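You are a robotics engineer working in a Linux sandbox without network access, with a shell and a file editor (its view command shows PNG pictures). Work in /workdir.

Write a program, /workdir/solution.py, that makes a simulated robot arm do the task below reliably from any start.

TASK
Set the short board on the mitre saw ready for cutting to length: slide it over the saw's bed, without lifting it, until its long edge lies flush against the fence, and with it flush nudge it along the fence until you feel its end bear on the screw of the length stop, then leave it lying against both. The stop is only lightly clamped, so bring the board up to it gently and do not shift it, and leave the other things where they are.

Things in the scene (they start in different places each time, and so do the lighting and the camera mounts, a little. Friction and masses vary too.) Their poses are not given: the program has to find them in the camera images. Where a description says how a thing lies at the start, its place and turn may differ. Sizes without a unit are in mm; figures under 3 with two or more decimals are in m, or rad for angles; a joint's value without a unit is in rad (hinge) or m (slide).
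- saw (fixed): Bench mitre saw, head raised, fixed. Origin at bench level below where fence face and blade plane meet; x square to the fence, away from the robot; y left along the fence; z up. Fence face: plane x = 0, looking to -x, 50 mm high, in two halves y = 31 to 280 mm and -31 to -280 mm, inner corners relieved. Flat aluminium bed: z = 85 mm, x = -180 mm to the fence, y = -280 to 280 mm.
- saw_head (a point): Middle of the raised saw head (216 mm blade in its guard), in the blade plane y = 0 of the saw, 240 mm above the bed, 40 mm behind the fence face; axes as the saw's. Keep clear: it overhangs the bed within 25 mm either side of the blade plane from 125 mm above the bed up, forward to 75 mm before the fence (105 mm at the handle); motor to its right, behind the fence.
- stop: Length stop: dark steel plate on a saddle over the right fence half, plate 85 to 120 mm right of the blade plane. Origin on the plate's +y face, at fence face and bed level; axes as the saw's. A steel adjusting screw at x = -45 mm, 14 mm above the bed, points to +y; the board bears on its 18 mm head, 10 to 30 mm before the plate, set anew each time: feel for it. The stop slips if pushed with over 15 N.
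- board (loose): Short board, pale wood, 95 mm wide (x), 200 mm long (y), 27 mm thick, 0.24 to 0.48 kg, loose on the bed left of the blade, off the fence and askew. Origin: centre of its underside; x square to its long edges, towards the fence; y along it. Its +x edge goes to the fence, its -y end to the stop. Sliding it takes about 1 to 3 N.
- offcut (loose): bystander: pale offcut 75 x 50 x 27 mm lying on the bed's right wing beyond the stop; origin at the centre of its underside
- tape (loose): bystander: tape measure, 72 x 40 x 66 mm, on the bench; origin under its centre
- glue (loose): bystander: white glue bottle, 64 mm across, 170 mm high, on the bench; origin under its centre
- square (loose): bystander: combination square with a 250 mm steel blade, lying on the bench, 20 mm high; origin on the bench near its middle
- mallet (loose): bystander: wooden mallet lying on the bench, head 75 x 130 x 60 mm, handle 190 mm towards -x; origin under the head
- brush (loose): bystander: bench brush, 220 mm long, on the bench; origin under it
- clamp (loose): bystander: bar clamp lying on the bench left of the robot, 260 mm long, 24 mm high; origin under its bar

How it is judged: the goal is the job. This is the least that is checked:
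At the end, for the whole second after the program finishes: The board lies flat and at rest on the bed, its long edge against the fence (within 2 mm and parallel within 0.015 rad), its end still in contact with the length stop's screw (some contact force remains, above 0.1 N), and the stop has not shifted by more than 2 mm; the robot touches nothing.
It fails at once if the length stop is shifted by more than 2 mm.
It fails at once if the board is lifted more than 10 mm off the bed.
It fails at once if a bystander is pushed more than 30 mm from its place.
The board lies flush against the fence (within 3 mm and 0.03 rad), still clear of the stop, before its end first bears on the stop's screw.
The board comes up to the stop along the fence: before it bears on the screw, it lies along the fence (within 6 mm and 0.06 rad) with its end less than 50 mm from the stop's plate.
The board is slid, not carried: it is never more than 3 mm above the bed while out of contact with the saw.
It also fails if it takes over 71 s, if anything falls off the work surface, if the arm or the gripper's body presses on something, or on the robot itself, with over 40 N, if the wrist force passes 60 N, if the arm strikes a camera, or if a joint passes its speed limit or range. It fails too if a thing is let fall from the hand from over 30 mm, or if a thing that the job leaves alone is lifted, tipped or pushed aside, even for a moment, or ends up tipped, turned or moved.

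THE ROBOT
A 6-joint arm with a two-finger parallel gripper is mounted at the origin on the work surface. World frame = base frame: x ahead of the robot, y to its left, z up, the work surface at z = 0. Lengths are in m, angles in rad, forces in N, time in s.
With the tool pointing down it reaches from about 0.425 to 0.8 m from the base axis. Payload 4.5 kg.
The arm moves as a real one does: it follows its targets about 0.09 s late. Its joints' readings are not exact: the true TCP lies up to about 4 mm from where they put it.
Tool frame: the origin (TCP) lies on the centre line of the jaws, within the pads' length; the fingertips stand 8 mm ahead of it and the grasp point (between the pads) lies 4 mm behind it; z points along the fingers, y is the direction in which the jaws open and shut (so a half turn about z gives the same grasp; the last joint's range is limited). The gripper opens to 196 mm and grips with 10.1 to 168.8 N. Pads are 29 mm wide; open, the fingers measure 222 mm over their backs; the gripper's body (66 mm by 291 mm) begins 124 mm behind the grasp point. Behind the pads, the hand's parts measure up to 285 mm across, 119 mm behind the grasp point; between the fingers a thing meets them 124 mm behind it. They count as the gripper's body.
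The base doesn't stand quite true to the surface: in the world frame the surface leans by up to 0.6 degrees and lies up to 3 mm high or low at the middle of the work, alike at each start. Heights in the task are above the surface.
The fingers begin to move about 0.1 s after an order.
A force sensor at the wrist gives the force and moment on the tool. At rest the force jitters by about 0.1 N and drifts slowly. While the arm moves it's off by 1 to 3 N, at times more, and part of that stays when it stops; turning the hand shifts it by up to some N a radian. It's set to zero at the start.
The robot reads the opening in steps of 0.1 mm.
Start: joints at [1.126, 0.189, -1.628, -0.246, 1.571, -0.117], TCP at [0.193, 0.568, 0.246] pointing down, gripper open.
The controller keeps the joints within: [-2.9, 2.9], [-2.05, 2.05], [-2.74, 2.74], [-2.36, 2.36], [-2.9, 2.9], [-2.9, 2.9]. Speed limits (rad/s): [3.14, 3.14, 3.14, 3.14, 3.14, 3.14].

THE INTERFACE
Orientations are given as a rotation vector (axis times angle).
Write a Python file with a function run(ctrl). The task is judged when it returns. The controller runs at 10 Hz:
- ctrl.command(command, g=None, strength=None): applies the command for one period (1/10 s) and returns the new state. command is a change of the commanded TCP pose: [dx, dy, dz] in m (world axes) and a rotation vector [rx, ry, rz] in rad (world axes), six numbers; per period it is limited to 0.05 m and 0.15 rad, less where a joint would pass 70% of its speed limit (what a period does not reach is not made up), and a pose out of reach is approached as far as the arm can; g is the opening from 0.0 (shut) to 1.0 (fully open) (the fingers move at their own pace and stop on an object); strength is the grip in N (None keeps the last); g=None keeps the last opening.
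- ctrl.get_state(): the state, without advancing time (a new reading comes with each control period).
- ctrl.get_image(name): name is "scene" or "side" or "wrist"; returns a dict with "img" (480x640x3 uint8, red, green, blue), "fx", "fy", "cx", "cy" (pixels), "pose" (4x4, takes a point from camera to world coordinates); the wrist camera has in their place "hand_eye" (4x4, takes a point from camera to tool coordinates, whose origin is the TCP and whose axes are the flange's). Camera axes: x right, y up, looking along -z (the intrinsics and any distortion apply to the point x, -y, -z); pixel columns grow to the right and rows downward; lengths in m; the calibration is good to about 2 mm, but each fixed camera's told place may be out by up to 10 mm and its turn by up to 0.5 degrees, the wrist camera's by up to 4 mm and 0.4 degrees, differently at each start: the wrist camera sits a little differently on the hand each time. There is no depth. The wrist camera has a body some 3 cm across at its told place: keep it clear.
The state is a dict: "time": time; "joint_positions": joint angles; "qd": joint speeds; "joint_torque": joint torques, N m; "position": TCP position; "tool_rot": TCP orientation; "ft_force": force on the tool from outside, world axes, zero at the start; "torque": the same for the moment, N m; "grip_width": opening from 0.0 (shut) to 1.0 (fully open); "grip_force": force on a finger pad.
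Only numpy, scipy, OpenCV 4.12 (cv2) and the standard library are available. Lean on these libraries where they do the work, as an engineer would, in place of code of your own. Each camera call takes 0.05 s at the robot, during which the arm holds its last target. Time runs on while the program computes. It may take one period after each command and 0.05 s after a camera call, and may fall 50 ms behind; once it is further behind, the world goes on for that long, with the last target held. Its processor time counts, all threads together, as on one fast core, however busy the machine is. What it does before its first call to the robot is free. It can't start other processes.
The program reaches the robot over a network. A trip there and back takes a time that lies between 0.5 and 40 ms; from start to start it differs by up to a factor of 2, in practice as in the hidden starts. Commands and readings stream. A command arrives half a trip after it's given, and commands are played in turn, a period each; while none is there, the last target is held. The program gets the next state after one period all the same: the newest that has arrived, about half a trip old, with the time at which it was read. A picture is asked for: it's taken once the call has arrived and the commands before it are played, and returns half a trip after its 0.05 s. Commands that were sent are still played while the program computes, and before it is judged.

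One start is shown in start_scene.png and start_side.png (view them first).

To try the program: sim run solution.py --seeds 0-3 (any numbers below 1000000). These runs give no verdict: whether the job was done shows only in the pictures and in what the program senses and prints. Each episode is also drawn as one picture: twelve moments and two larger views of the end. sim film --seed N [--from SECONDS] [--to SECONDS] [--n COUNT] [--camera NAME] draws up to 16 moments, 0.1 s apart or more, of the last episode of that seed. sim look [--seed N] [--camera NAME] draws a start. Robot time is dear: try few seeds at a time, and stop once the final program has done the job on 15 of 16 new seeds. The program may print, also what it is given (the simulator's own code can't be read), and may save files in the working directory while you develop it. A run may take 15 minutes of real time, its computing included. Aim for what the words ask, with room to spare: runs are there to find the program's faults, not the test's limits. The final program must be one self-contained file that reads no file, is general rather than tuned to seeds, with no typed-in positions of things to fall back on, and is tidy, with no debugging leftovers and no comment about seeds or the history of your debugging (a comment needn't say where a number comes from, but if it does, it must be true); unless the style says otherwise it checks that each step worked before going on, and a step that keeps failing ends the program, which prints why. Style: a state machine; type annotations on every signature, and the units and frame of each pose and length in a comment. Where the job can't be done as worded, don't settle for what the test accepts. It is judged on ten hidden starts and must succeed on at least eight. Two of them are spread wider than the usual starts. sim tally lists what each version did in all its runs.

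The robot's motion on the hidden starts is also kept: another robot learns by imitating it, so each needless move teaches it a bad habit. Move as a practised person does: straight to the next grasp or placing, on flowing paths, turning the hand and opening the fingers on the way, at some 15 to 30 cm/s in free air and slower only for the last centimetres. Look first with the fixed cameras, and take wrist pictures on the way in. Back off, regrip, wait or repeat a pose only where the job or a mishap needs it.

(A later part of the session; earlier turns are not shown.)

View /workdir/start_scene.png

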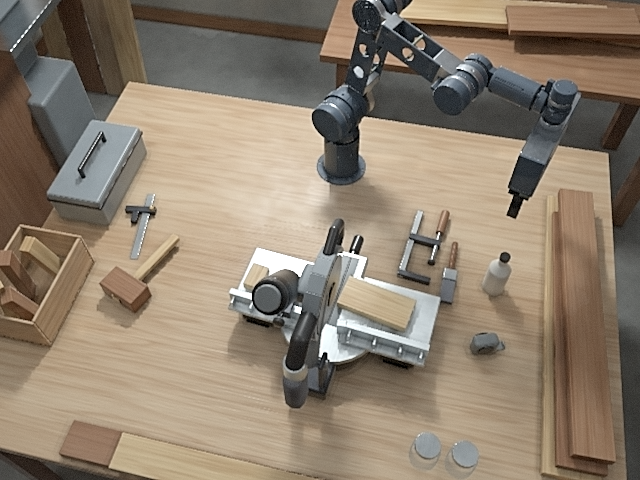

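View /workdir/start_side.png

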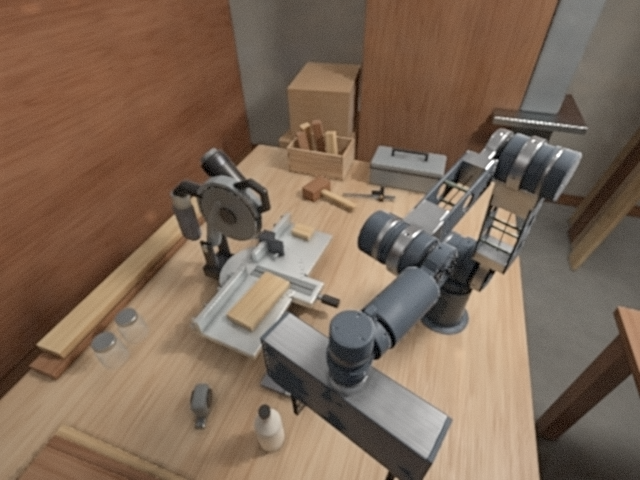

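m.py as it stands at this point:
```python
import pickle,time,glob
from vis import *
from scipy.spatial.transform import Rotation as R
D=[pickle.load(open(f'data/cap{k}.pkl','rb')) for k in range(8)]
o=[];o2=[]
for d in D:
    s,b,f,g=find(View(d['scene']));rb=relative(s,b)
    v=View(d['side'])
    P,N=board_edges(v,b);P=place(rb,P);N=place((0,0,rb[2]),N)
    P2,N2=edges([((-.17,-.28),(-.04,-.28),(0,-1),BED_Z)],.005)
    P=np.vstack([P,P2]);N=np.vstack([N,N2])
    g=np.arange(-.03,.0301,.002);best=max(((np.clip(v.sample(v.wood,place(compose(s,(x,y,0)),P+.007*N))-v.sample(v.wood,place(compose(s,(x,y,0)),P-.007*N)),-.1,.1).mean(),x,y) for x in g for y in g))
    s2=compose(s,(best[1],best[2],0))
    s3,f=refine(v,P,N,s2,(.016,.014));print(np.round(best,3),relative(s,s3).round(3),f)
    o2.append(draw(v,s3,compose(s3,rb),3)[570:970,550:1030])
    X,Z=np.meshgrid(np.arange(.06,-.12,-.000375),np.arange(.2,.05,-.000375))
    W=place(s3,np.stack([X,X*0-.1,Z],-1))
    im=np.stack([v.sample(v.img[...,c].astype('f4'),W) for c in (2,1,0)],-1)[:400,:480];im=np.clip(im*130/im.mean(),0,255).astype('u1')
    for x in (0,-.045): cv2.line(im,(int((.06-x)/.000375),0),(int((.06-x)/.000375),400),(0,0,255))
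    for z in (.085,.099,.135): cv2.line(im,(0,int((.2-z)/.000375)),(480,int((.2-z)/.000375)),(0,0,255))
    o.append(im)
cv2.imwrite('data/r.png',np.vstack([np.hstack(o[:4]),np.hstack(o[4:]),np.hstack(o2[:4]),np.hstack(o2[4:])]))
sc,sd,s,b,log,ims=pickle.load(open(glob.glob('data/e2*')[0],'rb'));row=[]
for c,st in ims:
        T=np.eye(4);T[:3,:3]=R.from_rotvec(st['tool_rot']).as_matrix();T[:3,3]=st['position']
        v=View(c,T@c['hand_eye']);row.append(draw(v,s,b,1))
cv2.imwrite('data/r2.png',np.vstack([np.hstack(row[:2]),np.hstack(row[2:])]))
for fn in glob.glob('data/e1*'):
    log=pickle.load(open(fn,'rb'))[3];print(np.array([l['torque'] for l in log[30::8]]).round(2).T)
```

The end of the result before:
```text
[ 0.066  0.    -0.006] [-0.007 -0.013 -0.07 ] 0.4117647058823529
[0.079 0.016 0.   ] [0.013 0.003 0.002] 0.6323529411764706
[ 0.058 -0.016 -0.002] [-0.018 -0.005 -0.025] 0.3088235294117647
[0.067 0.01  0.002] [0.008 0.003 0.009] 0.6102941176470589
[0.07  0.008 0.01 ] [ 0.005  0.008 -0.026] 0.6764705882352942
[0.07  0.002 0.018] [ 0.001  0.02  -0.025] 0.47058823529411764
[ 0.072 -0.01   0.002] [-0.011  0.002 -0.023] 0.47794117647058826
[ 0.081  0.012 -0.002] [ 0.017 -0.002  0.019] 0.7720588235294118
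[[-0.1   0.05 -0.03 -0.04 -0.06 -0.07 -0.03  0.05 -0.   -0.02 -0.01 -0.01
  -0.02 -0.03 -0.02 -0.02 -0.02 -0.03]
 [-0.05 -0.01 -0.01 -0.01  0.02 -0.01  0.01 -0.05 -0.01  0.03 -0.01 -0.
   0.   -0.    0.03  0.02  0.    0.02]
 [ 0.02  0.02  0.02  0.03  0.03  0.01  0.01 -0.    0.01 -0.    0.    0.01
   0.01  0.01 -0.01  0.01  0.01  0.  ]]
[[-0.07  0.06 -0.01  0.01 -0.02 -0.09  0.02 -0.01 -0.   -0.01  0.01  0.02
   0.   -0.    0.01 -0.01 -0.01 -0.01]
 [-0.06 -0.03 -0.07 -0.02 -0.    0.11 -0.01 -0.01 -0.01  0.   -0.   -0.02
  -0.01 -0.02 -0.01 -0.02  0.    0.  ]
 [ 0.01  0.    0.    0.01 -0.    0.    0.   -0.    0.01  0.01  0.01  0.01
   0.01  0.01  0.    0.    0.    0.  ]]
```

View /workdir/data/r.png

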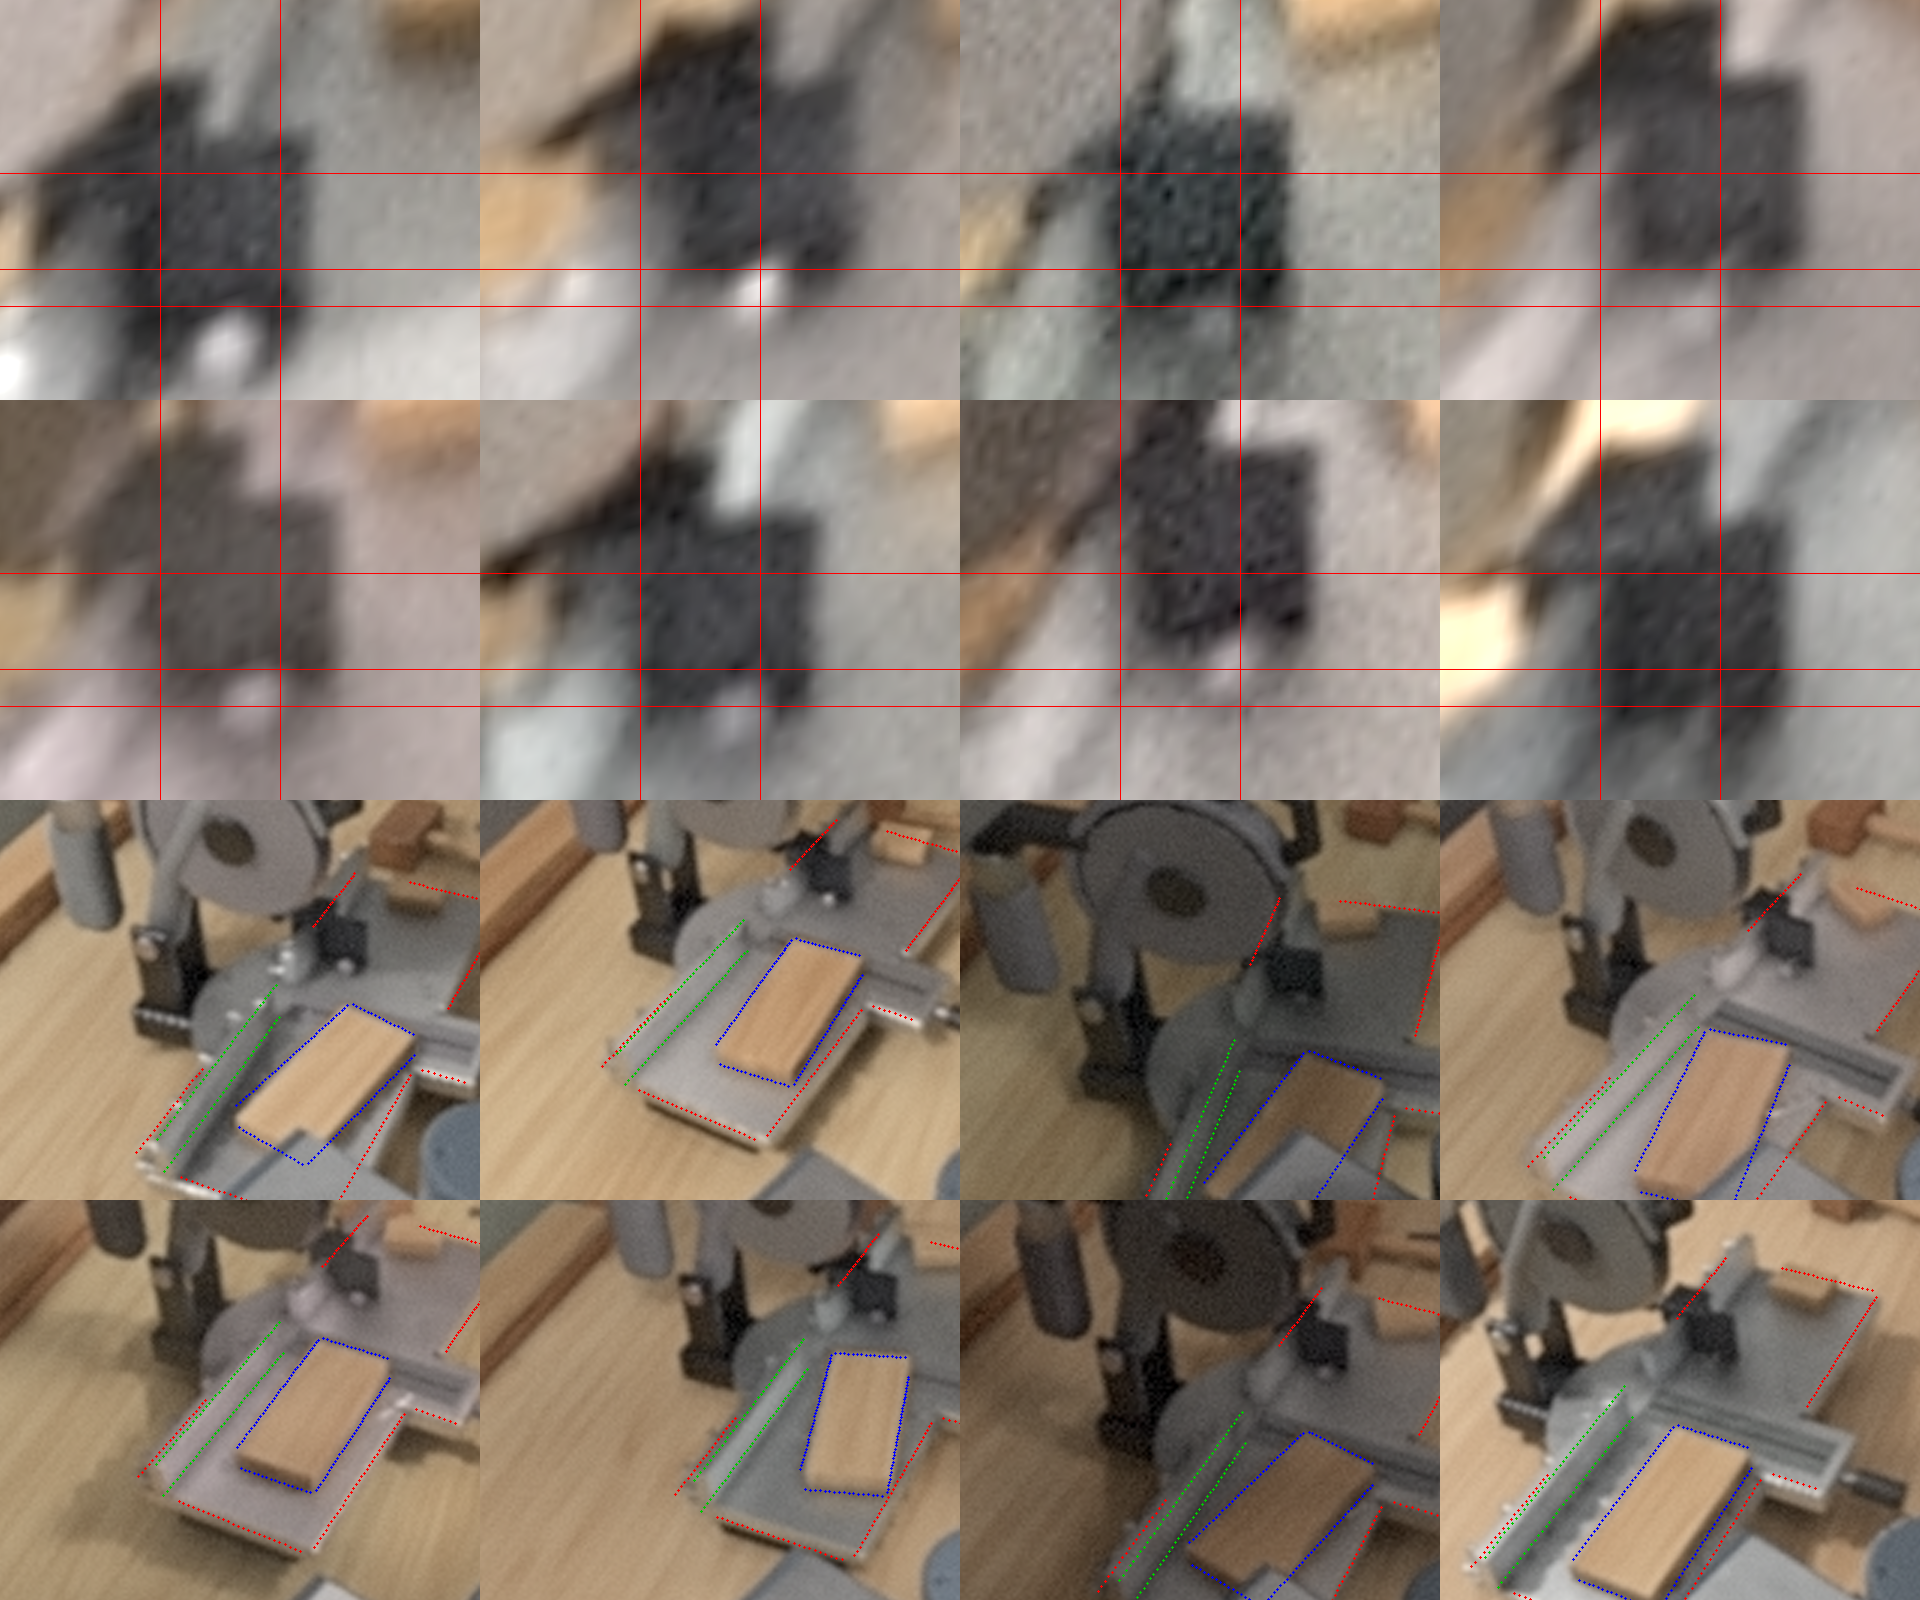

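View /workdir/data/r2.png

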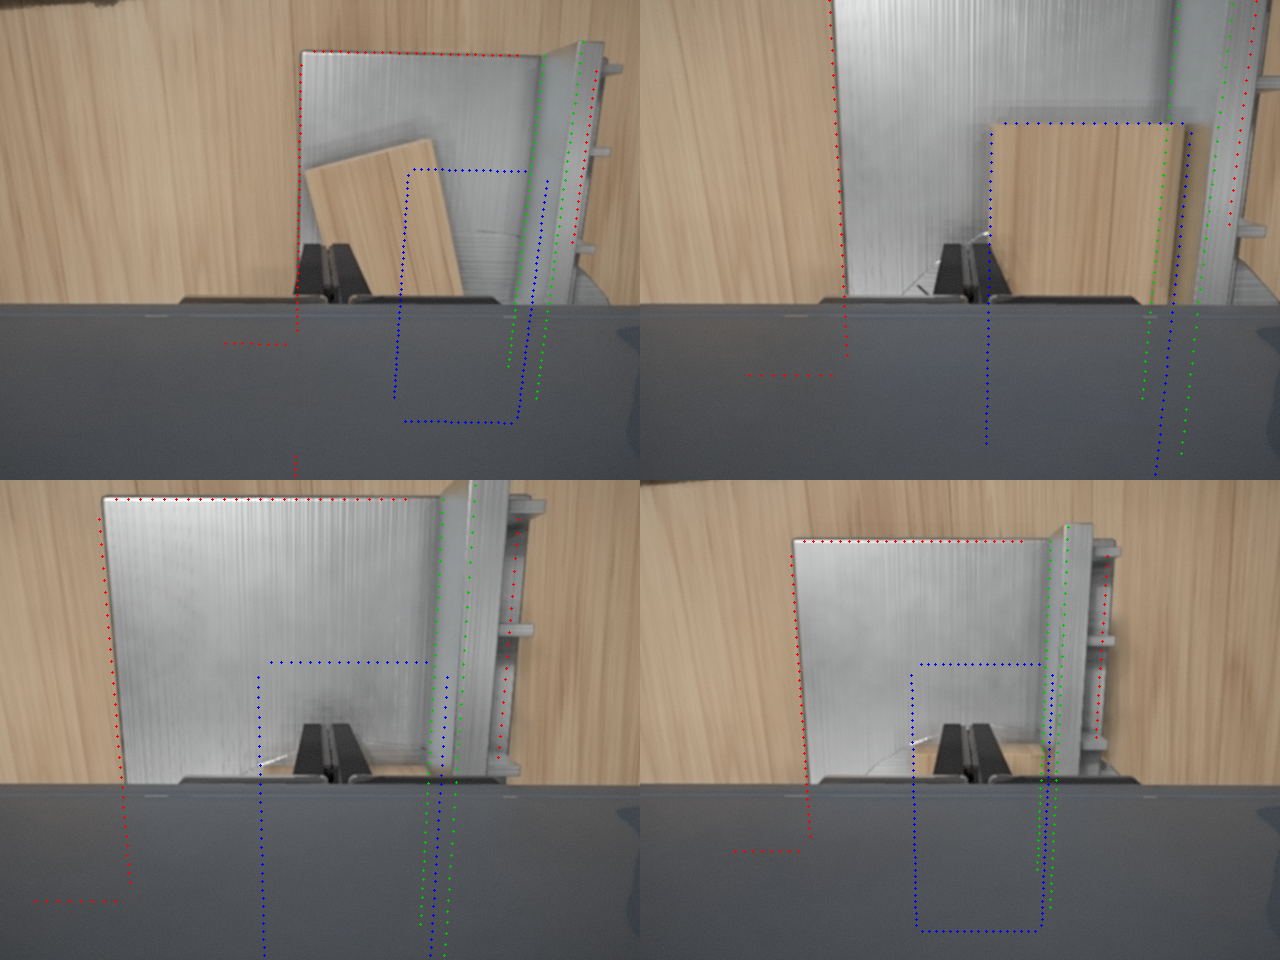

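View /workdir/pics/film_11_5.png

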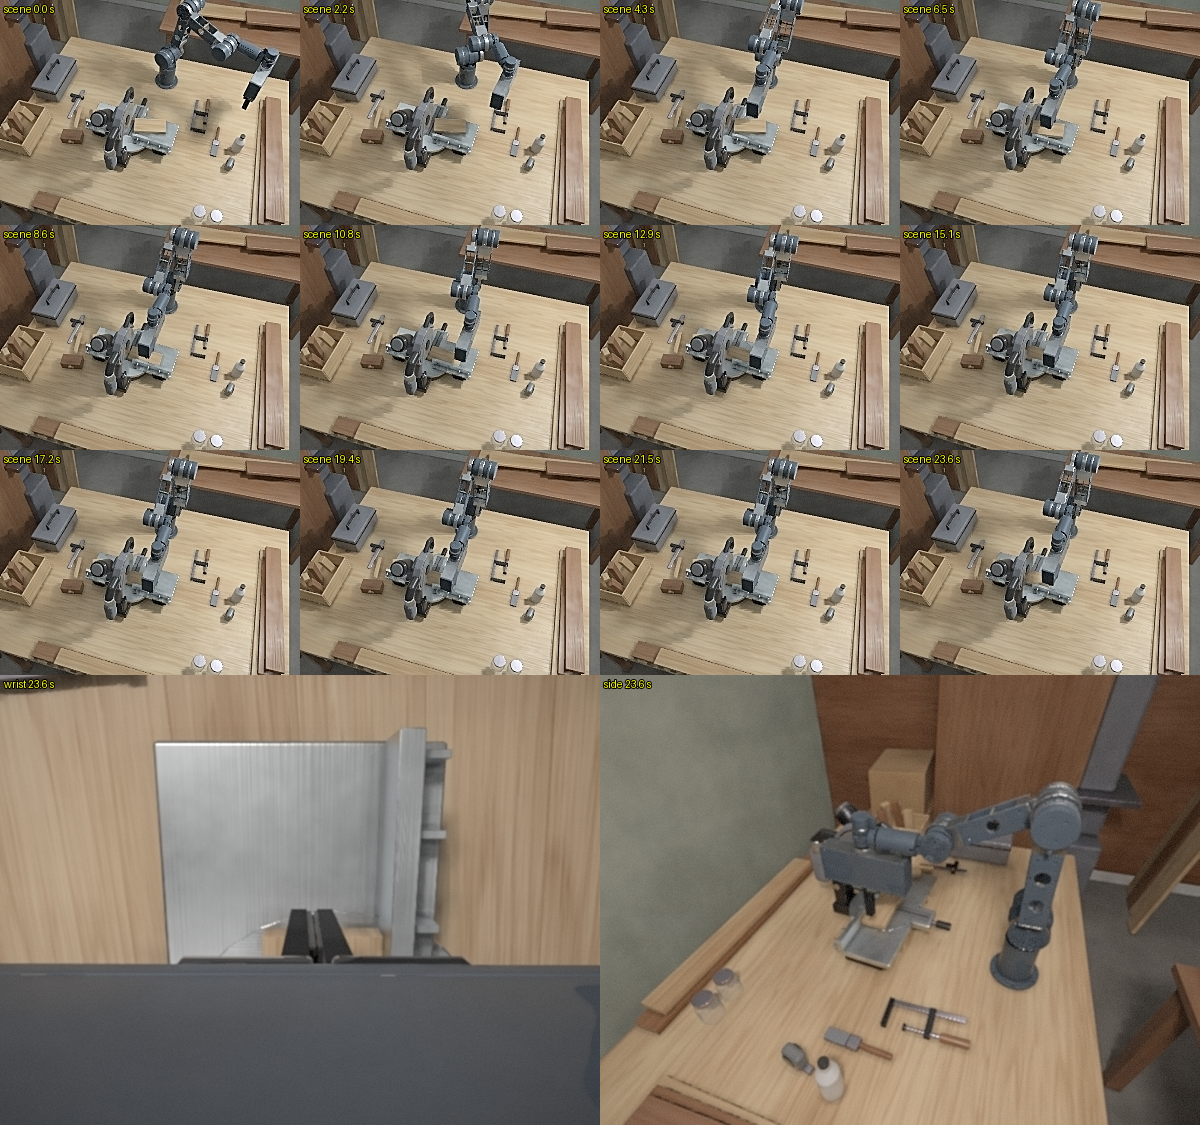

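```bash
cd /workdir; cat > solution.py <<'E'
"""Set the short board on the mitre saw: flush to the fence, then up to the length stop.

The shut fingers push the board's long edge until the fence is felt, go round its corner,
and push its end along the fence until the stop's screw is felt.

Units are m, rad, N and s. Frames:
  world  the robot's base frame.
  saw    origin where fence face and blade plane meet, x into the fence, y left along it.
  board  origin at its centre, x towards the fence, y along it.
  tool   origin at the TCP, z along the fingers, y across the jaws.
A planar pose is (x, y, yaw). In the saw and board frames z stays the world's z.
"""
from __future__ import annotations

from collections.abc import Callable, Sequence
from dataclasses import dataclass
from enum import Enum, auto
from typing import Any

import cv2
import numpy as np
from scipy.ndimage import gaussian_filter1d, map_coordinates
from scipy.optimize import least_squares
from scipy.spatial.transform import Rotation

Array = np.ndarray
Vector = Sequence[float] | Array

# Saw, stop and board (m, saw frame).
BED_Z = 0.085
BED_FRONT_X, BED_BACK_X, BED_HALF_Y = -0.180, 0.040, 0.280
BOARD_HALF_X, BOARD_HALF_Y, BOARD_THICKNESS = 0.0475, 0.100, 0.027
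PLATE_Y_RANGE = (-0.120, -0.085)
PLATE_WIDTH, PLATE_HEIGHT = 0.072, 0.075  # as the side camera sees it
SCREW_LENGTH_RANGE = (0.010, 0.030)

# Hand (m, tool frame).
TIP_Z = 0.008
FINGER_HALF_X = 0.0145  # half a pad's width
FINGER_HALF_Y = 0.015  # shut: from the centre line to where a finger's back meets the board
BODY_EDGE = (0.033, 0.0, -0.123)  # lower edge of the gripper's body, on the camera's side
SENSOR_TO_TIP = 0.28  # lever that turns the wrist moment into a force at the fingertips
GRIP_FORCE = 60.0  # N
# Fingers down, the body's long side square to the fence, the camera away from the saw head.
TOOL_IN_SAW = Rotation.from_matrix([[0, 1, 0], [1, 0, 0], [0, 0, -1]])

# Places of the TCP (m, saw frame).
LOOK_X, LOOK_Z = -0.170, BED_Z + 0.125
PUSH_Z = BED_Z + TIP_Z + 0.013
CLEAR_Z = BED_Z + BOARD_THICKNESS + TIP_Z + 0.020
MIN_HAND_Y = 0.085  # keeps hand and wrist clear of the saw head
END_PUSH_X = -0.070  # outside the board's middle, so that its far end leans on the fence
CLEARANCE = 0.012  # between finger and board while passing it

# Motion (s, m/s, m/s^2).
PERIOD = 0.1
PICTURE_LAG = 0.03  # how far the hand trails its target when a picture is taken on the move
ACCELERATION = 0.5
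TRAVEL_SPEED, NEAR_SPEED, LOOK_SPEED, PUSH_SPEED = 0.28, 0.16, 0.08, 0.055
FENCE_FEEL_SPEED, STOP_FEEL_SPEED = 0.0025, 0.004
BRAKING_RATE = 2.5  # 1/s: speed allowed per distance left before a touch is possible
FENCE_MARGIN, STOP_MARGIN = 0.003, 0.006  # m, uncertainty of the seen fence and stop

# Forces at the fingertips (N).
BUMP_FORCE = 12.0
FENCE_FORCE = 6.0
LEAN_FORCE = 1.5  # aimed-for push into the fence while sliding along it
SCREW_FORCE = 2.0  # rise over the sliding friction that marks the screw
SLIDE_FORCE_LIMIT = 10.0

FLUSH_GAP, FLUSH_ANGLE = 0.003, 0.025  # m, rad: what the wrist camera accepts as flush
MIN_SUPPORT = 0.35  # share of an outline that must lie on edges of the picture
MAX_ATTEMPTS = 3


class StepFailed(Exception):
    """A step's check did not hold; the message says why."""


# ---------------------------------------------------------------- planar geometry

def turn(yaw: float, vectors: Vector) -> Array:
    """Turn vectors (..., 3) about z by yaw (rad)."""
    c, s = np.cos(yaw), np.sin(yaw)
    return np.asarray(vectors) @ np.array([[c, s, 0.0], [-s, c, 0.0], [0.0, 0.0, 1.0]])


def to_parent(pose: Vector, points: Vector) -> Array:
    """Take points (..., 3; m) from the frame at a planar pose to the pose's parent frame."""
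    return turn(pose[2], points) + (pose[0], pose[1], 0.0)


def to_local(pose: Vector, points: Vector) -> Array:
    """Take points (..., 3; m) from the parent frame to the frame at a planar pose."""
    return turn(-pose[2], np.asarray(points) - (pose[0], pose[1], 0.0))


def compose(frame: Vector, pose: Vector) -> Array:
    """A planar pose given in a frame, expressed in that frame's parent (m, m, rad)."""
    return to_parent(frame, pose) + (0.0, 0.0, frame[2])


def relative(frame: Vector, pose: Vector) -> Array:
    """A planar pose given in a frame's parent, expressed in the frame (m, m, rad)."""
    return to_local(frame, pose) - (0.0, 0.0, frame[2])


# ---------------------------------------------------------------- vision

@dataclass(frozen=True)
class Outline:
    """Edge points (n, 3; m) with unit normals towards the side where the picture is higher."""
    points: Array
    normals: Array

    @staticmethod
    def of(*edges: tuple[Vector, Vector, Vector]) -> Outline:
        """Sample straight edges, each given as (start, end, normal), about every 4 mm."""
        points, normals = [], []
        for start, end, normal in edges:
            count = max(5, int(np.linalg.norm(np.subtract(end, start)) / 0.004))
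            points.append(np.linspace(start, end, count))
            normals.append(np.tile(normal, (count, 1)))
        return Outline(np.vstack(points), np.vstack(normals).astype(float))

    def __add__(self, other: Outline) -> Outline:
        return Outline(np.vstack([self.points, other.points]),
                       np.vstack([self.normals, other.normals]))

    def __getitem__(self, keep: Array) -> Outline:
        return Outline(self.points[keep], self.normals[keep])

    def at(self, pose: Vector) -> Outline:
        """The outline placed at a planar pose, in the pose's parent frame."""
        return Outline(to_parent(pose, self.points), turn(pose[2], self.normals))


def bed_outline(side: int, with_back: bool = False) -> Outline:
    """Edges of the left (+1) or right (-1) wing of the bed (saw frame), normals to the bench."""
    rim = side * BED_HALF_Y
    edges = [((BED_FRONT_X, side * 0.06, BED_Z), (BED_FRONT_X, 0.97 * rim, BED_Z), (-1, 0, 0)),
             ((BED_FRONT_X + 0.01, rim, BED_Z), (-0.03, rim, BED_Z), (0, side, 0))]
    if with_back:
        edges.append(((BED_BACK_X, 0.5 * rim, BED_Z), (BED_BACK_X, 0.97 * rim, BED_Z), (1, 0, 0)))
    return Outline.of(*edges)


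def board_outline(eye: Vector) -> Outline:
    """The board's silhouette seen from eye (m; both in the board frame), normals inwards."""
    half = np.array([BOARD_HALF_X, BOARD_HALF_Y, 0.0])
    edges = []
    for out in np.array([(1, 0, 0), (-1, 0, 0), (0, 1, 0), (0, -1, 0)]):
        middle, along = out * half, 0.92 * np.abs(out[[1, 0, 2]]) * half
        side_in_view = (eye - middle) @ out > 0
        middle[2] = BED_Z if side_in_view else BED_Z + BOARD_THICKNESS
        edges.append((middle - along, middle + along, -out))
    return Outline.of(*edges)


# The stop's plate (stop frame), normals away from it; the screw hides its lower edge's middle.
PLATE_OUTLINE = Outline.of(
    ((-0.025, 0, BED_Z + PLATE_HEIGHT), (0.005 - PLATE_WIDTH, 0, BED_Z + PLATE_HEIGHT), (0, 0, 1)),
    ((-PLATE_WIDTH, 0, BED_Z + 0.03), (-PLATE_WIDTH, 0, BED_Z + 0.065), (-1, 0, 0)),
    ((-0.008, 0, BED_Z), (-0.025, 0, BED_Z), (0, 0, -1)))

# The shut fingers' face towards the wrist camera (tool frame), normals away from it.
FINGER_OUTLINE = Outline.of(
    *(((FINGER_HALF_X, s * 0.004, TIP_Z), (FINGER_HALF_X, s * 0.008, TIP_Z), (1, 0, 0))
      for s in (-1, 1)),
    *(((FINGER_HALF_X, s * 0.0125, -0.008), (FINGER_HALF_X, s * 0.0135, -0.035), (0, s, 0))
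      for s in (-1, 1)))


class View:
    """One channel of a picture, with the camera's pose (4x4, m) in the frame worked in."""

    def __init__(self, picture: dict[str, Any], pose: Array, channel: Array) -> None:
        self.picture, self.pose, self.channel = picture, pose, channel
        self.eye = pose[:3, 3]

    @staticmethod
    def of_wood(picture: dict[str, Any], pose: Array) -> View:
        """High on wood and low on grey metal, whatever the brightness."""
        red, _, blue = cv2.split(cv2.GaussianBlur(picture["img"].astype(np.float32), (0, 0), 0.7))
        return View(picture, pose, (red - blue) / (red + blue + 20.0))

    @staticmethod
    def of_brightness(picture: dict[str, Any], pose: Array) -> View:
        """Log brightness, so that contrast does not depend on the lighting."""
        grey = cv2.cvtColor(picture["img"], cv2.COLOR_RGB2GRAY).astype(np.float32)
        return View(picture, pose, np.log(cv2.GaussianBlur(grey, (0, 0), 0.7) + 10.0))

    def project(self, points: Vector) -> tuple[Array, Array]:
        """Pixel (rows, columns) of points (..., 3; m)."""
        x, y, z = np.moveaxis((points - self.eye) @ self.pose[:3, :3], -1, 0)
        return (self.picture["cy"] + self.picture["fy"] * y / z,
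                self.picture["cx"] - self.picture["fx"] * x / z)

    def sample(self, points: Array) -> Array:
        """The channel's values at points (..., 3; m)."""
        return map_coordinates(self.channel, self.project(points), order=1, mode="nearest")

    def search(self, outline: Outline, frame: Vector, x_range: Vector, y_range: Vector,
               max_yaw: float, cell: float) -> Array:
        """Best planar pose (in frame) of a level outline, by matching on a top view of cell m."""
        pad = int(np.linalg.norm(outline.points[:, :2], axis=1).max() / cell) + 4
        xs, ys = (np.arange(lo - pad * cell, hi + pad * cell, cell) for lo, hi in (x_range, y_range))
        grid = np.stack(np.meshgrid(xs, ys, [outline.points[:, 2].mean()], indexing="ij"), -1)
        top = self.sample(to_parent(frame, grid[:, :, 0]))
        top = np.clip(top, *np.percentile(top, (5, 70)))
        matches = []
        for yaw in np.arange(-max_yaw, max_yaw, 0.03):
            turned = outline.at((0.0, 0.0, yaw))
            template = np.zeros((2 * pad + 1, 2 * pad + 1), np.float32)
            for sign in (-1, 1):
                cells = np.rint(turned.points / cell + 2 * sign * turned.normals).astype(int) + pad
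                np.add.at(template, (cells[:, 0], cells[:, 1]), sign)
            _, score, _, (j, i) = cv2.minMaxLoc(cv2.matchTemplate(top, template, cv2.TM_CCORR))
            matches.append((score, xs[i + pad], ys[j + pad], yaw))
        return np.array(max(matches)[1:])

    def shift(self, outline: Outline, pose: Vector, xs: Array, ys: Array,
              width: float) -> tuple[Array, float]:
        """Try pose moved by each of xs, ys (m, own axes); return the best and its contrast.

        The contrast is taken between width (m) either side of the outline.
        """
        moves = np.stack(np.meshgrid(xs, ys, [0.0]), -1).reshape(-1, 1, 3)
        high, low = (self.sample(to_parent(pose, outline.points + moves + w * outline.normals))
                     for w in (width, -width))
        contrast = (high - low).mean(axis=1)
        return compose(pose, moves[contrast.argmax(), 0]), float(contrast.max())

    def fit(self, outline: Outline, pose: Vector, reach: float, blur: float, what: str,
            fixed_yaw: bool = False) -> Array:
        """Fit an outline's planar pose to edges within reach (m) that are about blur (m) wide."""
        if len(outline.points) < 10:
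            raise StepFailed(f"{what} is out of view")
        pose = np.asarray(pose, float)
        prior_weight = np.array([0.02, 0.02, 10.0 if fixed_yaw else 0.002])
        for span in (reach, max(reach / 2, 2 * blur)):
            offsets, spacing = np.linspace(-span, span, 61, retstep=True)
            start, placed = pose, outline.at(pose)
            lines = placed.points[:, None] + offsets[:, None] * placed.normals[:, None]
            rise = gaussian_filter1d(self.sample(lines), blur / spacing, axis=1, order=1)
            found = rise.max(axis=1) * blur / spacing > 0.012
            edge = lines[np.arange(len(lines)), rise.argmax(axis=1)]

            def misfit(trial: Array) -> Array:
                across = np.sum((to_parent(trial, outline.points) - edge) * placed.normals, axis=1)
                return np.concatenate([across[found], prior_weight * (trial - start)])

            result = least_squares(misfit, start, loss="cauchy", f_scale=blur / 2, x_scale=(1, 1, 8))
            pose = result.x
        support = np.sum(np.abs(result.fun[:-3]) < blur) / len(outline.points)
        if support < MIN_SUPPORT:
            raise StepFailed(f"{what} is not recognised: only {support:.0%} of its outline fits")
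        return pose


class WristView(View):
    """The wrist camera's wood channel in the world frame, aware of what the hand hides."""

    def __init__(self, picture: dict[str, Any], tool: Array, hand_eye: Array) -> None:
        """tool: 4x4, tool to world; hand_eye: 4x4, camera to tool (m)."""
        pose = tool @ hand_eye
        super().__init__(picture, pose, View.of_wood(picture, pose).channel)
        self.tool = tool

    def in_sight(self, outline: Outline, pose: Vector) -> Outline:
        """The part of an outline at a planar pose (world) that lies well inside the free view."""
        hand = np.array([BODY_EDGE, (FINGER_HALF_X, 0.0, TIP_Z)])
        (body_row, tip_row), (_, tip_column) = self.project(hand @ self.tool[:3, :3].T
                                                            + self.tool[:3, 3])
        rows, columns = self.project(to_parent(pose, outline.points))
        near_fingers = (rows > tip_row - 15) & (np.abs(columns - tip_column) < 55)
        return outline[(rows > 12) & (rows < body_row - 20) & ~near_fingers
                       & (columns > 12) & (columns < self.channel.shape[1] - 12)]

    def board_in_sight(self, pose: Vector) -> Outline:
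        """The board's edges in sight, without the fence side, which the fence mirrors."""
        outline = board_outline(to_local(pose, self.eye))
        return self.in_sight(outline[outline.normals[:, 0] > -0.5], pose)


def find_saw_and_board(picture: dict[str, Any]) -> tuple[Array, Array]:
    """Planar poses of the saw (world) and the board (saw frame) from the scene camera."""
    view = View.of_wood(picture, picture["pose"])
    bed = bed_outline(1, with_back=True) + bed_outline(-1, with_back=True)
    saw = view.search(bed, (0, 0, 0), (0.35, 0.95), (-0.45, 0.45), 0.7, 0.005)
    saw = view.fit(bed, saw, 0.014, 0.003, "the saw's bed")

    level_outline = board_outline((0.0, 0.0, 1.0))
    board = compose(saw, view.search(level_outline, saw, (BED_FRONT_X, -BOARD_HALF_X),
                                     (0.04, BED_HALF_Y), 0.8, 0.004))
    board = view.fit(board_outline(to_local(board, view.eye)), board, 0.018, 0.003, "the board")
    return saw, relative(saw, board)


def find_plate_y(picture: dict[str, Any], saw: Array, board: Array) -> float:
    """y of the stop's plate (m, saw frame) from the side camera.

    saw (world) and board (saw frame) are planar poses as they were in the picture. Their far
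    edges, on both sides of the stop, take out the error of the camera's told pose.
    """
    view = View.of_wood(picture, picture["pose"])
    edges = board_outline(to_local(compose(saw, board), view.eye))
    wing = bed_outline(-1)
    landmarks = edges[edges.points[:, 2] > BED_Z].at(board) + wing[wing.normals[:, 1] < 0]
    moves = np.arange(-0.036, 0.037, 0.004)
    seen, _ = view.shift(landmarks, saw, moves, moves, 0.008)
    seen = view.fit(landmarks, seen, 0.016, 0.005, "the saw in the side view", fixed_yaw=True)

    ys = np.arange(PLATE_Y_RANGE[0] - 0.02, PLATE_Y_RANGE[1] + 0.02, 0.001)
    plate, contrast = View.of_brightness(picture, picture["pose"]).shift(
        PLATE_OUTLINE, seen, np.arange(-0.008, 0.009, 0.002), ys, 0.005)
    if contrast < 0.1:
        raise StepFailed("the stop's plate is not recognised")
    return float(np.clip(relative(seen, plate)[1], *PLATE_Y_RANGE))


def calibrate_hand_eye(picture: dict[str, Any]) -> Array:
    """hand_eye (4x4, camera to tool, m), moved so that the shut fingers appear where they are."""
    hand_eye = np.array(picture["hand_eye"])
    view = View.of_brightness(picture, hand_eye)
    moves = np.arange(-0.008, 0.0081, 0.001)
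    seen, _ = view.shift(FINGER_OUTLINE, (0, 0, 0), moves, moves, 0.0015)
    seen = view.fit(FINGER_OUTLINE, seen, 0.003, 0.001, "the pair of fingers", fixed_yaw=True)
    hand_eye[:2, 3] -= seen[:2]
    return hand_eye


# ---------------------------------------------------------------- motion

def rounded_path(corners: Array, radii: Sequence[float]) -> Array:
    """Dense points (n, 3; m) along a polyline, each inner corner rounded over its radius (m)."""
    t = np.linspace(0.0, 1.0, 20)[:, None]
    knots = [corners[:1]]
    for before, corner, after, radius in zip(corners, corners[1:], corners[2:], radii):
        start, end = (corner + leg * min(0.5, radius / max(np.linalg.norm(leg), 1e-9))
                      for leg in (before - corner, after - corner))
        knots.append((1 - t) ** 2 * start + 2 * t * (1 - t) * corner + t ** 2 * end)
    path = np.vstack(knots + [corners[-1:]])
    distance = np.concatenate([[0.0], np.cumsum(np.linalg.norm(np.diff(path, axis=0), axis=1))])
    even = np.linspace(0.0, distance[-1], 200)
    return np.column_stack([np.interp(even, distance, axis) for axis in path.T])


def timed_path(path: Array, start_speed: float, top_speed: float, end_speed: float) -> Array:
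    """One point (m) per period along an evenly spaced path, within ACCELERATION; speeds in m/s."""
    spacing = np.linalg.norm(np.diff(path, axis=0), axis=1).mean()
    curvature = np.pad(np.linalg.norm(np.diff(path, 2, axis=0), axis=1), 1) / spacing ** 2
    limit = np.minimum(top_speed ** 2, ACCELERATION / (curvature + 1e-9))
    limit[0], limit[-1] = start_speed ** 2, end_speed ** 2
    index = np.arange(len(path))
    gain = 2 * ACCELERATION * spacing * np.abs(index[:, None] - index)
    speed = np.sqrt((limit + gain).min(axis=1))
    times = np.concatenate([[0.0], np.cumsum(2 * spacing / (speed[1:] + speed[:-1]))])
    ticks = np.linspace(0.0, times[-1], int(np.ceil(times[-1] / PERIOD)) + 1)[1:]
    return np.column_stack([np.interp(ticks, times, axis) for axis in path.T])


def feeling_speed(distance: float, feel_speed: float) -> float:
    """Pushing speed (m/s) with distance (m) to go before a touch is possible."""
    return min(PUSH_SPEED, feel_speed + BRAKING_RATE * max(distance, 0.0))


class Hand:
    """The shut gripper as a pusher. Places (m) and forces (N) are in the saw frame."""

    def __init__(self, ctrl: Any) -> None:
        self.ctrl = ctrl
        self.state = ctrl.get_state()
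        self.saw = np.zeros(3)  # planar pose of the saw, world
        self.world_target = np.array(self.state["position"])  # m
        self.world_velocity = np.zeros(3)  # m/s, of the target
        self.rotation = Rotation.from_rotvec(self.state["tool_rot"])  # commanded, tool to world
        self.moment_bias = np.zeros(3)  # N m, world

    @property
    def target(self) -> Array:
        """The commanded TCP."""
        return to_local(self.saw, self.world_target)

    @property
    def position(self) -> Array:
        """The measured TCP."""
        return to_local(self.saw, self.state["position"])

    @property
    def push(self) -> Array:
        """Level force (x, y) of the fingertips on the board.

        It is taken from the wrist moment, which motion disturbs far less than the force.
        """
        moment = turn(-self.saw[2], self.state["torque"] - self.moment_bias)
        return np.array([moment[1], -moment[0]]) / SENSOR_TO_TIP

    def step(self, move: Vector, spin: Vector = (0.0, 0.0, 0.0)) -> None:
        """Move the target for one period, turning it by the rotation vector spin (rad, world)."""
        world_move = turn(self.saw[2], move)
        self.state = self.ctrl.command(np.concatenate([world_move, spin]), g=0.0,
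                                       strength=GRIP_FORCE)
        self.world_target = self.world_target + world_move
        self.world_velocity = world_move / PERIOD
        self.rotation = Rotation.from_rotvec(spin) * self.rotation

    def glide(self, corners: Sequence[Vector], radii: Sequence[float], top_speed: float,
              end_speed: float = 0.0) -> None:
        """Flow through free air past corners, squaring the hand to the saw; re-zero the push."""
        path = rounded_path(np.vstack([self.target, *corners]), radii)
        points = timed_path(path, float(np.linalg.norm(self.world_velocity)), top_speed, end_speed)
        squared = Rotation.from_euler("z", self.saw[2]) * TOOL_IN_SAW
        spin = (squared * self.rotation.inv()).as_rotvec()
        shares = np.diff(np.sin(np.linspace(0.0, np.pi / 2, len(points) + 1)) ** 2)
        moments = []
        for point, share in zip(points, shares):
            self.step(point - self.target, spin * share)
            moments.append(self.state["torque"])
            if max(np.linalg.norm(self.push), abs(self.state["ft_force"][2])) > BUMP_FORCE:
                raise StepFailed("the hand bumped into something")
        self.moment_bias = np.median(moments, axis=0)

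    def tool_pose(self) -> Array:
        """4x4, tool to world (m), at the moment of a picture asked for now."""
        pose = np.eye(4)
        pose[:3, :3] = self.rotation.as_matrix()
        pose[:3, 3] = self.world_target - PICTURE_LAG * self.world_velocity
        return pose


# ---------------------------------------------------------------- the job

class State(Enum):
    LOOK = auto()
    APPROACH = auto()
    REACH_EDGE = auto()
    PUSH_TO_FENCE = auto()
    CHECK_FLUSH = auto()
    REACH_END = auto()
    SLIDE_TO_STOP = auto()
    WITHDRAW = auto()
    RECOVER = auto()
    DONE = auto()


class Job:
    """State machine: each handler does one step, checks it and returns the next state."""

    def __init__(self, ctrl: Any) -> None:
        self.ctrl = ctrl
        self.hand = Hand(ctrl)
        self.board = np.zeros(3)  # planar pose, saw frame
        self.plate_y = 0.0  # m, saw frame
        self.side_picture: dict[str, Any] = {}
        self.hand_eye = np.eye(4)  # wrist camera to tool, m

    def run(self) -> None:
        handlers: dict[State, Callable[[], State]] = {
            State.LOOK: self.look,
            State.APPROACH: self.approach,
            State.REACH_EDGE: self.reach_edge,
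            State.PUSH_TO_FENCE: self.push_to_fence,
            State.CHECK_FLUSH: self.check_flush,
            State.REACH_END: self.reach_end,
            State.SLIDE_TO_STOP: self.slide_to_stop,
            State.WITHDRAW: self.withdraw,
            State.RECOVER: self.recover,
        }
        state, failures = State.LOOK, 0
        while state is not State.DONE:
            try:
                state = handlers[state]()
            except StepFailed as reason:
                failures += 1
                print(f"{state.name} failed: {reason}")
                self.back_off()
                if failures == MAX_ATTEMPTS:
                    print(f"Giving up after {failures} failed attempts.")
                    return
                state = state if state in (State.LOOK, State.APPROACH) else State.RECOVER
        print("The board lies against the fence and the stop.")

    def look(self) -> State:
        """Find saw, board and stop with the fixed cameras."""
        self.side_picture = self.ctrl.get_image("side")
        self.hand.saw, self.board = find_saw_and_board(self.ctrl.get_image("scene"))
        return State.APPROACH

    def approach(self) -> State:
        """Travel to above the bed, shutting the fingers, and refine the poses from the wrist."""
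        hand = self.hand
        above = np.array([LOOK_X, 0.16, LOOK_Z])
        if np.linalg.norm(above - hand.target) > 0.05:
            hand.glide([above + (0.0, 0.035, 0.02), above], [0.05], TRAVEL_SPEED, LOOK_SPEED)
        picture = self.ctrl.get_image("wrist")
        self.hand_eye = calibrate_hand_eye(picture)
        view = WristView(picture, hand.tool_pose(), self.hand_eye)

        bed = view.in_sight(bed_outline(1), hand.saw)
        both = bed + view.board_in_sight(compose(hand.saw, self.board)).at(self.board)
        moves = np.arange(-0.032, 0.033, 0.004)
        saw, _ = view.shift(both, hand.saw, moves, moves, 0.006)
        hand.saw = view.fit(view.in_sight(bed_outline(1), saw), saw, 0.010, 0.0015, "the bed")
        self.see_board(view, 0.016)
        self.plate_y = find_plate_y(self.side_picture, hand.saw, self.board)
        return State.REACH_EDGE

    def reach_edge(self) -> State:
        """Come down beside the middle of the board's free long edge, heading for the fence."""
        centre_x, centre_y, yaw = self.board
        y = max(centre_y + 0.005, MIN_HAND_Y)
        edge_x = centre_x - BOARD_HALF_X / np.cos(yaw) - (y - centre_y) * np.tan(yaw)
        touch_x = edge_x - FINGER_HALF_X * abs(np.tan(yaw)) - FINGER_HALF_Y
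        x = touch_x - CLEARANCE
        self.hand.glide([(x, y, CLEAR_Z), (x, y, PUSH_Z), (touch_x - 0.003, y, PUSH_Z)],
                        [0.03, 0.01], NEAR_SPEED, self.fence_speed(touch_x))
        return State.PUSH_TO_FENCE

    def push_to_fence(self) -> State:
        """Push until the fence is felt; the board swings flush as it arrives."""
        hand = self.hand
        while hand.push[0] < FENCE_FORCE:
            if self.fence_gap(hand.target[0]) < -3 * FENCE_MARGIN:
                raise StepFailed("the fence was not felt where it was seen")
            hand.step((self.fence_speed(hand.target[0]) * PERIOD, 0.0, 0.0))
        gap = self.fence_gap(hand.position[0])
        if gap > 2 * FENCE_MARGIN:
            raise StepFailed(f"the board stuck {gap * 1000:.0f} mm before the fence")
        hand.step((-0.002, 0.0, 0.0))
        self.board = np.array([-BOARD_HALF_X, self.board[1], 0.0])
        return State.CHECK_FLUSH

    def check_flush(self) -> State:
        """See that the board is flush, and where its end has come to lie."""
        self.see_board(self.wrist_view(), 0.030)
        self.require_flush()
        return State.REACH_END

    def reach_end(self) -> State:
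        """Go round the board's corner to its left end, heading for the stop."""
        x = -2 * BOARD_HALF_X - FINGER_HALF_Y - CLEARANCE
        touch_y = self.board[1] + BOARD_HALF_Y + FINGER_HALF_X
        y = touch_y + CLEARANCE
        self.hand.glide([(x, self.hand.target[1] + 0.015, PUSH_Z), (x, y, PUSH_Z),
                         (END_PUSH_X, y, PUSH_Z), (END_PUSH_X, touch_y + 0.003, PUSH_Z)],
                        [0.015, 0.018, 0.012], NEAR_SPEED, self.stop_speed(touch_y))
        return State.SLIDE_TO_STOP

    def slide_to_stop(self) -> State:
        """Slide the board along the fence until its end bears on the screw.

        The finger edges towards the fence as it goes, so that its friction keeps the board flush.
        """
        hand = self.hand
        efforts: list[float] = []  # N, along the fence
        while True:
            if self.plate_gap(hand.position[1]) < SCREW_LENGTH_RANGE[0] - 2 * STOP_MARGIN:
                raise StepFailed("the stop's screw was not felt where it should be")
            advance = self.stop_speed(hand.target[1]) * PERIOD
            slant = np.clip(0.04 * (LEAN_FORCE - hand.push[0]), -0.02, 0.06)
            hand.step((slant * advance, -advance, 0.0))
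            self.board[1] = min(self.board[1], hand.position[1] - FINGER_HALF_X - BOARD_HALF_Y)
            efforts.append(-hand.push[1])
            gap = self.plate_gap(hand.position[1])
            if gap > SCREW_LENGTH_RANGE[1] + 2 * STOP_MARGIN:
                if efforts[-1] > SLIDE_FORCE_LIMIT:
                    raise StepFailed(f"the board stuck {gap * 1000:.0f} mm before the stop's plate")
                continue
            friction = float(np.median(efforts[-12:]))
            if efforts[-1] > min(friction + SCREW_FORCE, SLIDE_FORCE_LIMIT) and self.bears(friction):
                return State.WITHDRAW

    def withdraw(self) -> State:
        """Ease straight off the board's end, lift the hand away and see that the board stayed."""
        hand = self.hand
        for ease in (0.001, 0.002, 0.004):
            hand.step((0.0, ease, 0.0))
        x, y, _ = hand.target
        hand.glide([(x, y + 0.005, PUSH_Z), (x - 0.01, y + 0.005, CLEAR_Z),
                    (LOOK_X + 0.03, y - 0.005, LOOK_Z)], [0.01, 0.03], NEAR_SPEED)
        left_at = self.board[1]
        self.see_board(self.wrist_view(), 0.010)
        self.require_flush()
        if self.board[1] - left_at > STOP_MARGIN:
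            raise StepFailed("the board came away from the stop")
        return State.DONE

    def recover(self) -> State:
        """Look at the board again from above, to start over with the push to the fence."""
        y = max(self.board[1] + 0.03, MIN_HAND_Y)
        self.hand.glide([(LOOK_X, y, LOOK_Z)], [], NEAR_SPEED)
        view = self.wrist_view()
        board = compose(self.hand.saw, self.board)
        moves = np.arange(-0.06, 0.061, 0.005)
        board, _ = view.shift(view.board_in_sight(board), board, moves, moves, 0.008)
        self.board = relative(self.hand.saw, board)
        self.see_board(view, 0.030)
        return State.REACH_EDGE

    def back_off(self) -> None:
        """After a failure, take the load off the fingers and lift them above the board."""
        hand = self.hand
        if hand.target[2] >= CLEAR_Z:
            hand.step((0.0, 0.0, 0.0))
            return
        away = -hand.world_velocity / max(np.linalg.norm(hand.world_velocity), 1e-9)
        if np.linalg.norm(hand.push) > 1.0:
            for _ in range(2):
                hand.step(turn(-hand.saw[2], away) * 0.004)
        while hand.target[2] < CLEAR_Z:
            hand.step((0.0, 0.0, 0.008))

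    def bears(self, friction: float) -> bool:
        """Hold still: on the screw the push stays above the sliding friction (N)."""
        self.hand.step((0.0, 0.0, 0.0))
        return -self.hand.push[1] > min(friction + SCREW_FORCE, SLIDE_FORCE_LIMIT)

    def wrist_view(self) -> WristView:
        return WristView(self.ctrl.get_image("wrist"), self.hand.tool_pose(), self.hand_eye)

    def see_board(self, view: WristView, reach: float) -> None:
        """Update the board's pose from a wrist view, looking within reach (m) of the last one."""
        board = compose(self.hand.saw, self.board)
        for span in (reach, 0.006):
            board = view.fit(view.board_in_sight(board), board, span, 0.0015, "the board")
        self.board = relative(self.hand.saw, board)

    def require_flush(self) -> None:
        """Check the board's angle, and its gap to the fence at the end the wrist camera sees."""
        gap = -to_parent(self.board, (BOARD_HALF_X, BOARD_HALF_Y, 0.0))[0]
        if gap > FLUSH_GAP or abs(self.board[2]) > FLUSH_ANGLE:
            raise StepFailed(f"the board is not flush: {gap * 1000:.1f} mm, {self.board[2]:.3f} rad")

    @staticmethod
    def fence_gap(tcp_x: float) -> float:
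        """Gap (m) from board to fence with the fingers on its long edge at tcp_x (m, saw frame)."""
        return -(tcp_x + FINGER_HALF_Y + 2 * BOARD_HALF_X)

    def plate_gap(self, tcp_y: float) -> float:
        """Gap (m) from board to plate with the fingers on its end at tcp_y (m, saw frame)."""
        return tcp_y - FINGER_HALF_X - 2 * BOARD_HALF_Y - self.plate_y

    def fence_speed(self, tcp_x: float) -> float:
        """Speed (m/s) towards the fence at tcp_x (m, saw frame)."""
        return feeling_speed(self.fence_gap(tcp_x) - FENCE_MARGIN, FENCE_FEEL_SPEED)

    def stop_speed(self, tcp_y: float) -> float:
        """Speed (m/s) towards the stop at tcp_y (m, saw frame)."""
        return feeling_speed(self.plate_gap(tcp_y) - SCREW_LENGTH_RANGE[1] - STOP_MARGIN,
                             STOP_FEEL_SPEED)


def run(ctrl: Any) -> None:
    Job(ctrl).run()
E
cat > m.py <<'E'
import pickle,time,glob
from solution import *
import solution
np.set_printoptions(precision=4,suppress=True,linewidth=150)
solution.PLATE_Y_RANGE=(-.125,-.08)
for k in range(8):
    d=pickle.load(open(f'data/cap{k}.pkl','rb'));t=time.time()
    s,b=find_saw_and_board(d['scene']);t1=time.time();print(k,s,b,find_plate_y(d['side'],s,b),t1-t,time.time()-t1)
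for fn in glob.glob('data/e1*'):
    sc,s,b,log,ims=pickle.load(open(fn,'rb'));print([round(l['grip_width'],2) for l in log[:36:2]])
    for c,st in ims: t=time.time();print(calibrate_hand_eye(c)[:2,3]-c['hand_eye'][:2,3],time.time()-t)
E
python3 m.py
```

```text
Traceback (most recent call last):
  File "/workdir/m.py", line 8, in <module>
    s,b=find_saw_and_board(d['scene']);t1=time.time();print(k,s,b,find_plate_y(d['side'],s,b),t1-t,time.time()-t1)
        ~~~~~~~~~~~~~~~~~~^^^^^^^^^^^^
  File "/workdir/solution.py", line 290, in find_saw_and_board
    saw = view.search(bed, (0, 0, 0), (0.35, 0.95), (-0.45, 0.45), 0.7, 0.005)
  File "/workdir/solution.py", line 218, in search
    _, score, _, (j, i) = cv2.minMaxLoc(cv2.matchTemplate(top, template, cv2.TM_CCORR))
                                        ~~~~~~~~~~~~~~~~~^^^^^^^^^^^^^^^^^^^^^^^^^^^^^
cv2.error: OpenCV(4.12.0) /io/opencv/modules/imgproc/src/templmatch.cpp:1168: error: (-215:Assertion failed) (depth == CV_8U || depth == CV_32F) && type == _templ.type() && _img.dims() <= 2 in function 'matchTemplate'
```

```bash
cd /workdir; sed -i 's/top = np.clip(top, \*np.percentile(top, (5, 70)))/top = np.clip(top, *np.percentile(top, (5, 70))).astype(np.float32)/' solution.py; python3 m.py; wc -l solution.py
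```

```text
0 [0.5979 0.0039 0.0288] [-0.1049  0.1149 -0.2187] -0.08399999999999994 0.11600279808044434 0.01840066909790039
1 [ 0.6646 -0.0726 -0.1119] [-0.1121  0.1056  0.0822] -0.10499999999999995 0.11501812934875488 0.016916275024414062
2 [0.5809 0.1105 0.1364] [-0.0919  0.1223 -0.2733] -0.09299999999999993 0.11403417587280273 0.018312692642211914
3 [ 0.5902  0.051  -0.1333] [-0.0953  0.1348  0.2393] -0.11199999999999997 0.11334443092346191 0.018125534057617188
4 [ 0.603  -0.1026 -0.111 ] [-0.0918  0.1084  0.0012] -0.10499999999999994 0.11606788635253906 0.018636465072631836
5 [ 0.5785 -0.1158 -0.0587] [-0.1053  0.1066  0.2804] -0.0819999999999999 0.11621212959289551 0.01766204833984375
6 [ 0.5743  0.0243 -0.0256] [-0.0983  0.1177 -0.2247] -0.12099999999999997 0.11263895034790039 0.018001556396484375
7 [ 0.6562  0.0825 -0.082 ] [-0.1139  0.1425 -0.0101] -0.09199999999999994 0.11418843269348145 0.017635583877563477
[1.0, 0.85, 0.63, 0.4, 0.17, 0.01, 0.0, 0.0, 0.0, 0.0, 0.0, 0.0, 0.0, 0.0, 0.0, 0.0, 0.0, 0.0]
[-0.0036 -0.001 ] 0.005709171295166016
[-0.0036 -0.001 ] 0.004173994064331055
[-0.0036 -0.001 ] 0.004361391067504883
[-0.0035 -0.001 ] 0.0044596195220947266
[-0.0036 -0.001 ] 0.004210948944091797
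[1.0, 0.85, 0.63, 0.4, 0.17, 0.01, 0.0, 0.0, 0.0, 0.0, 0.0, 0.0, 0.0, 0.0, 0.0, 0.0, 0.0, 0.0]
[-0.0016  0.0001] 0.004793405532836914
[-0.0016  0.0001] 0.004159212112426758
[-0.0016  0.0001] 0.004201412200927734
[-0.0016  0.0001] 0.004263877868652344
[-0.0016  0.0001] 0.004625082015991211
655 solution.py
```

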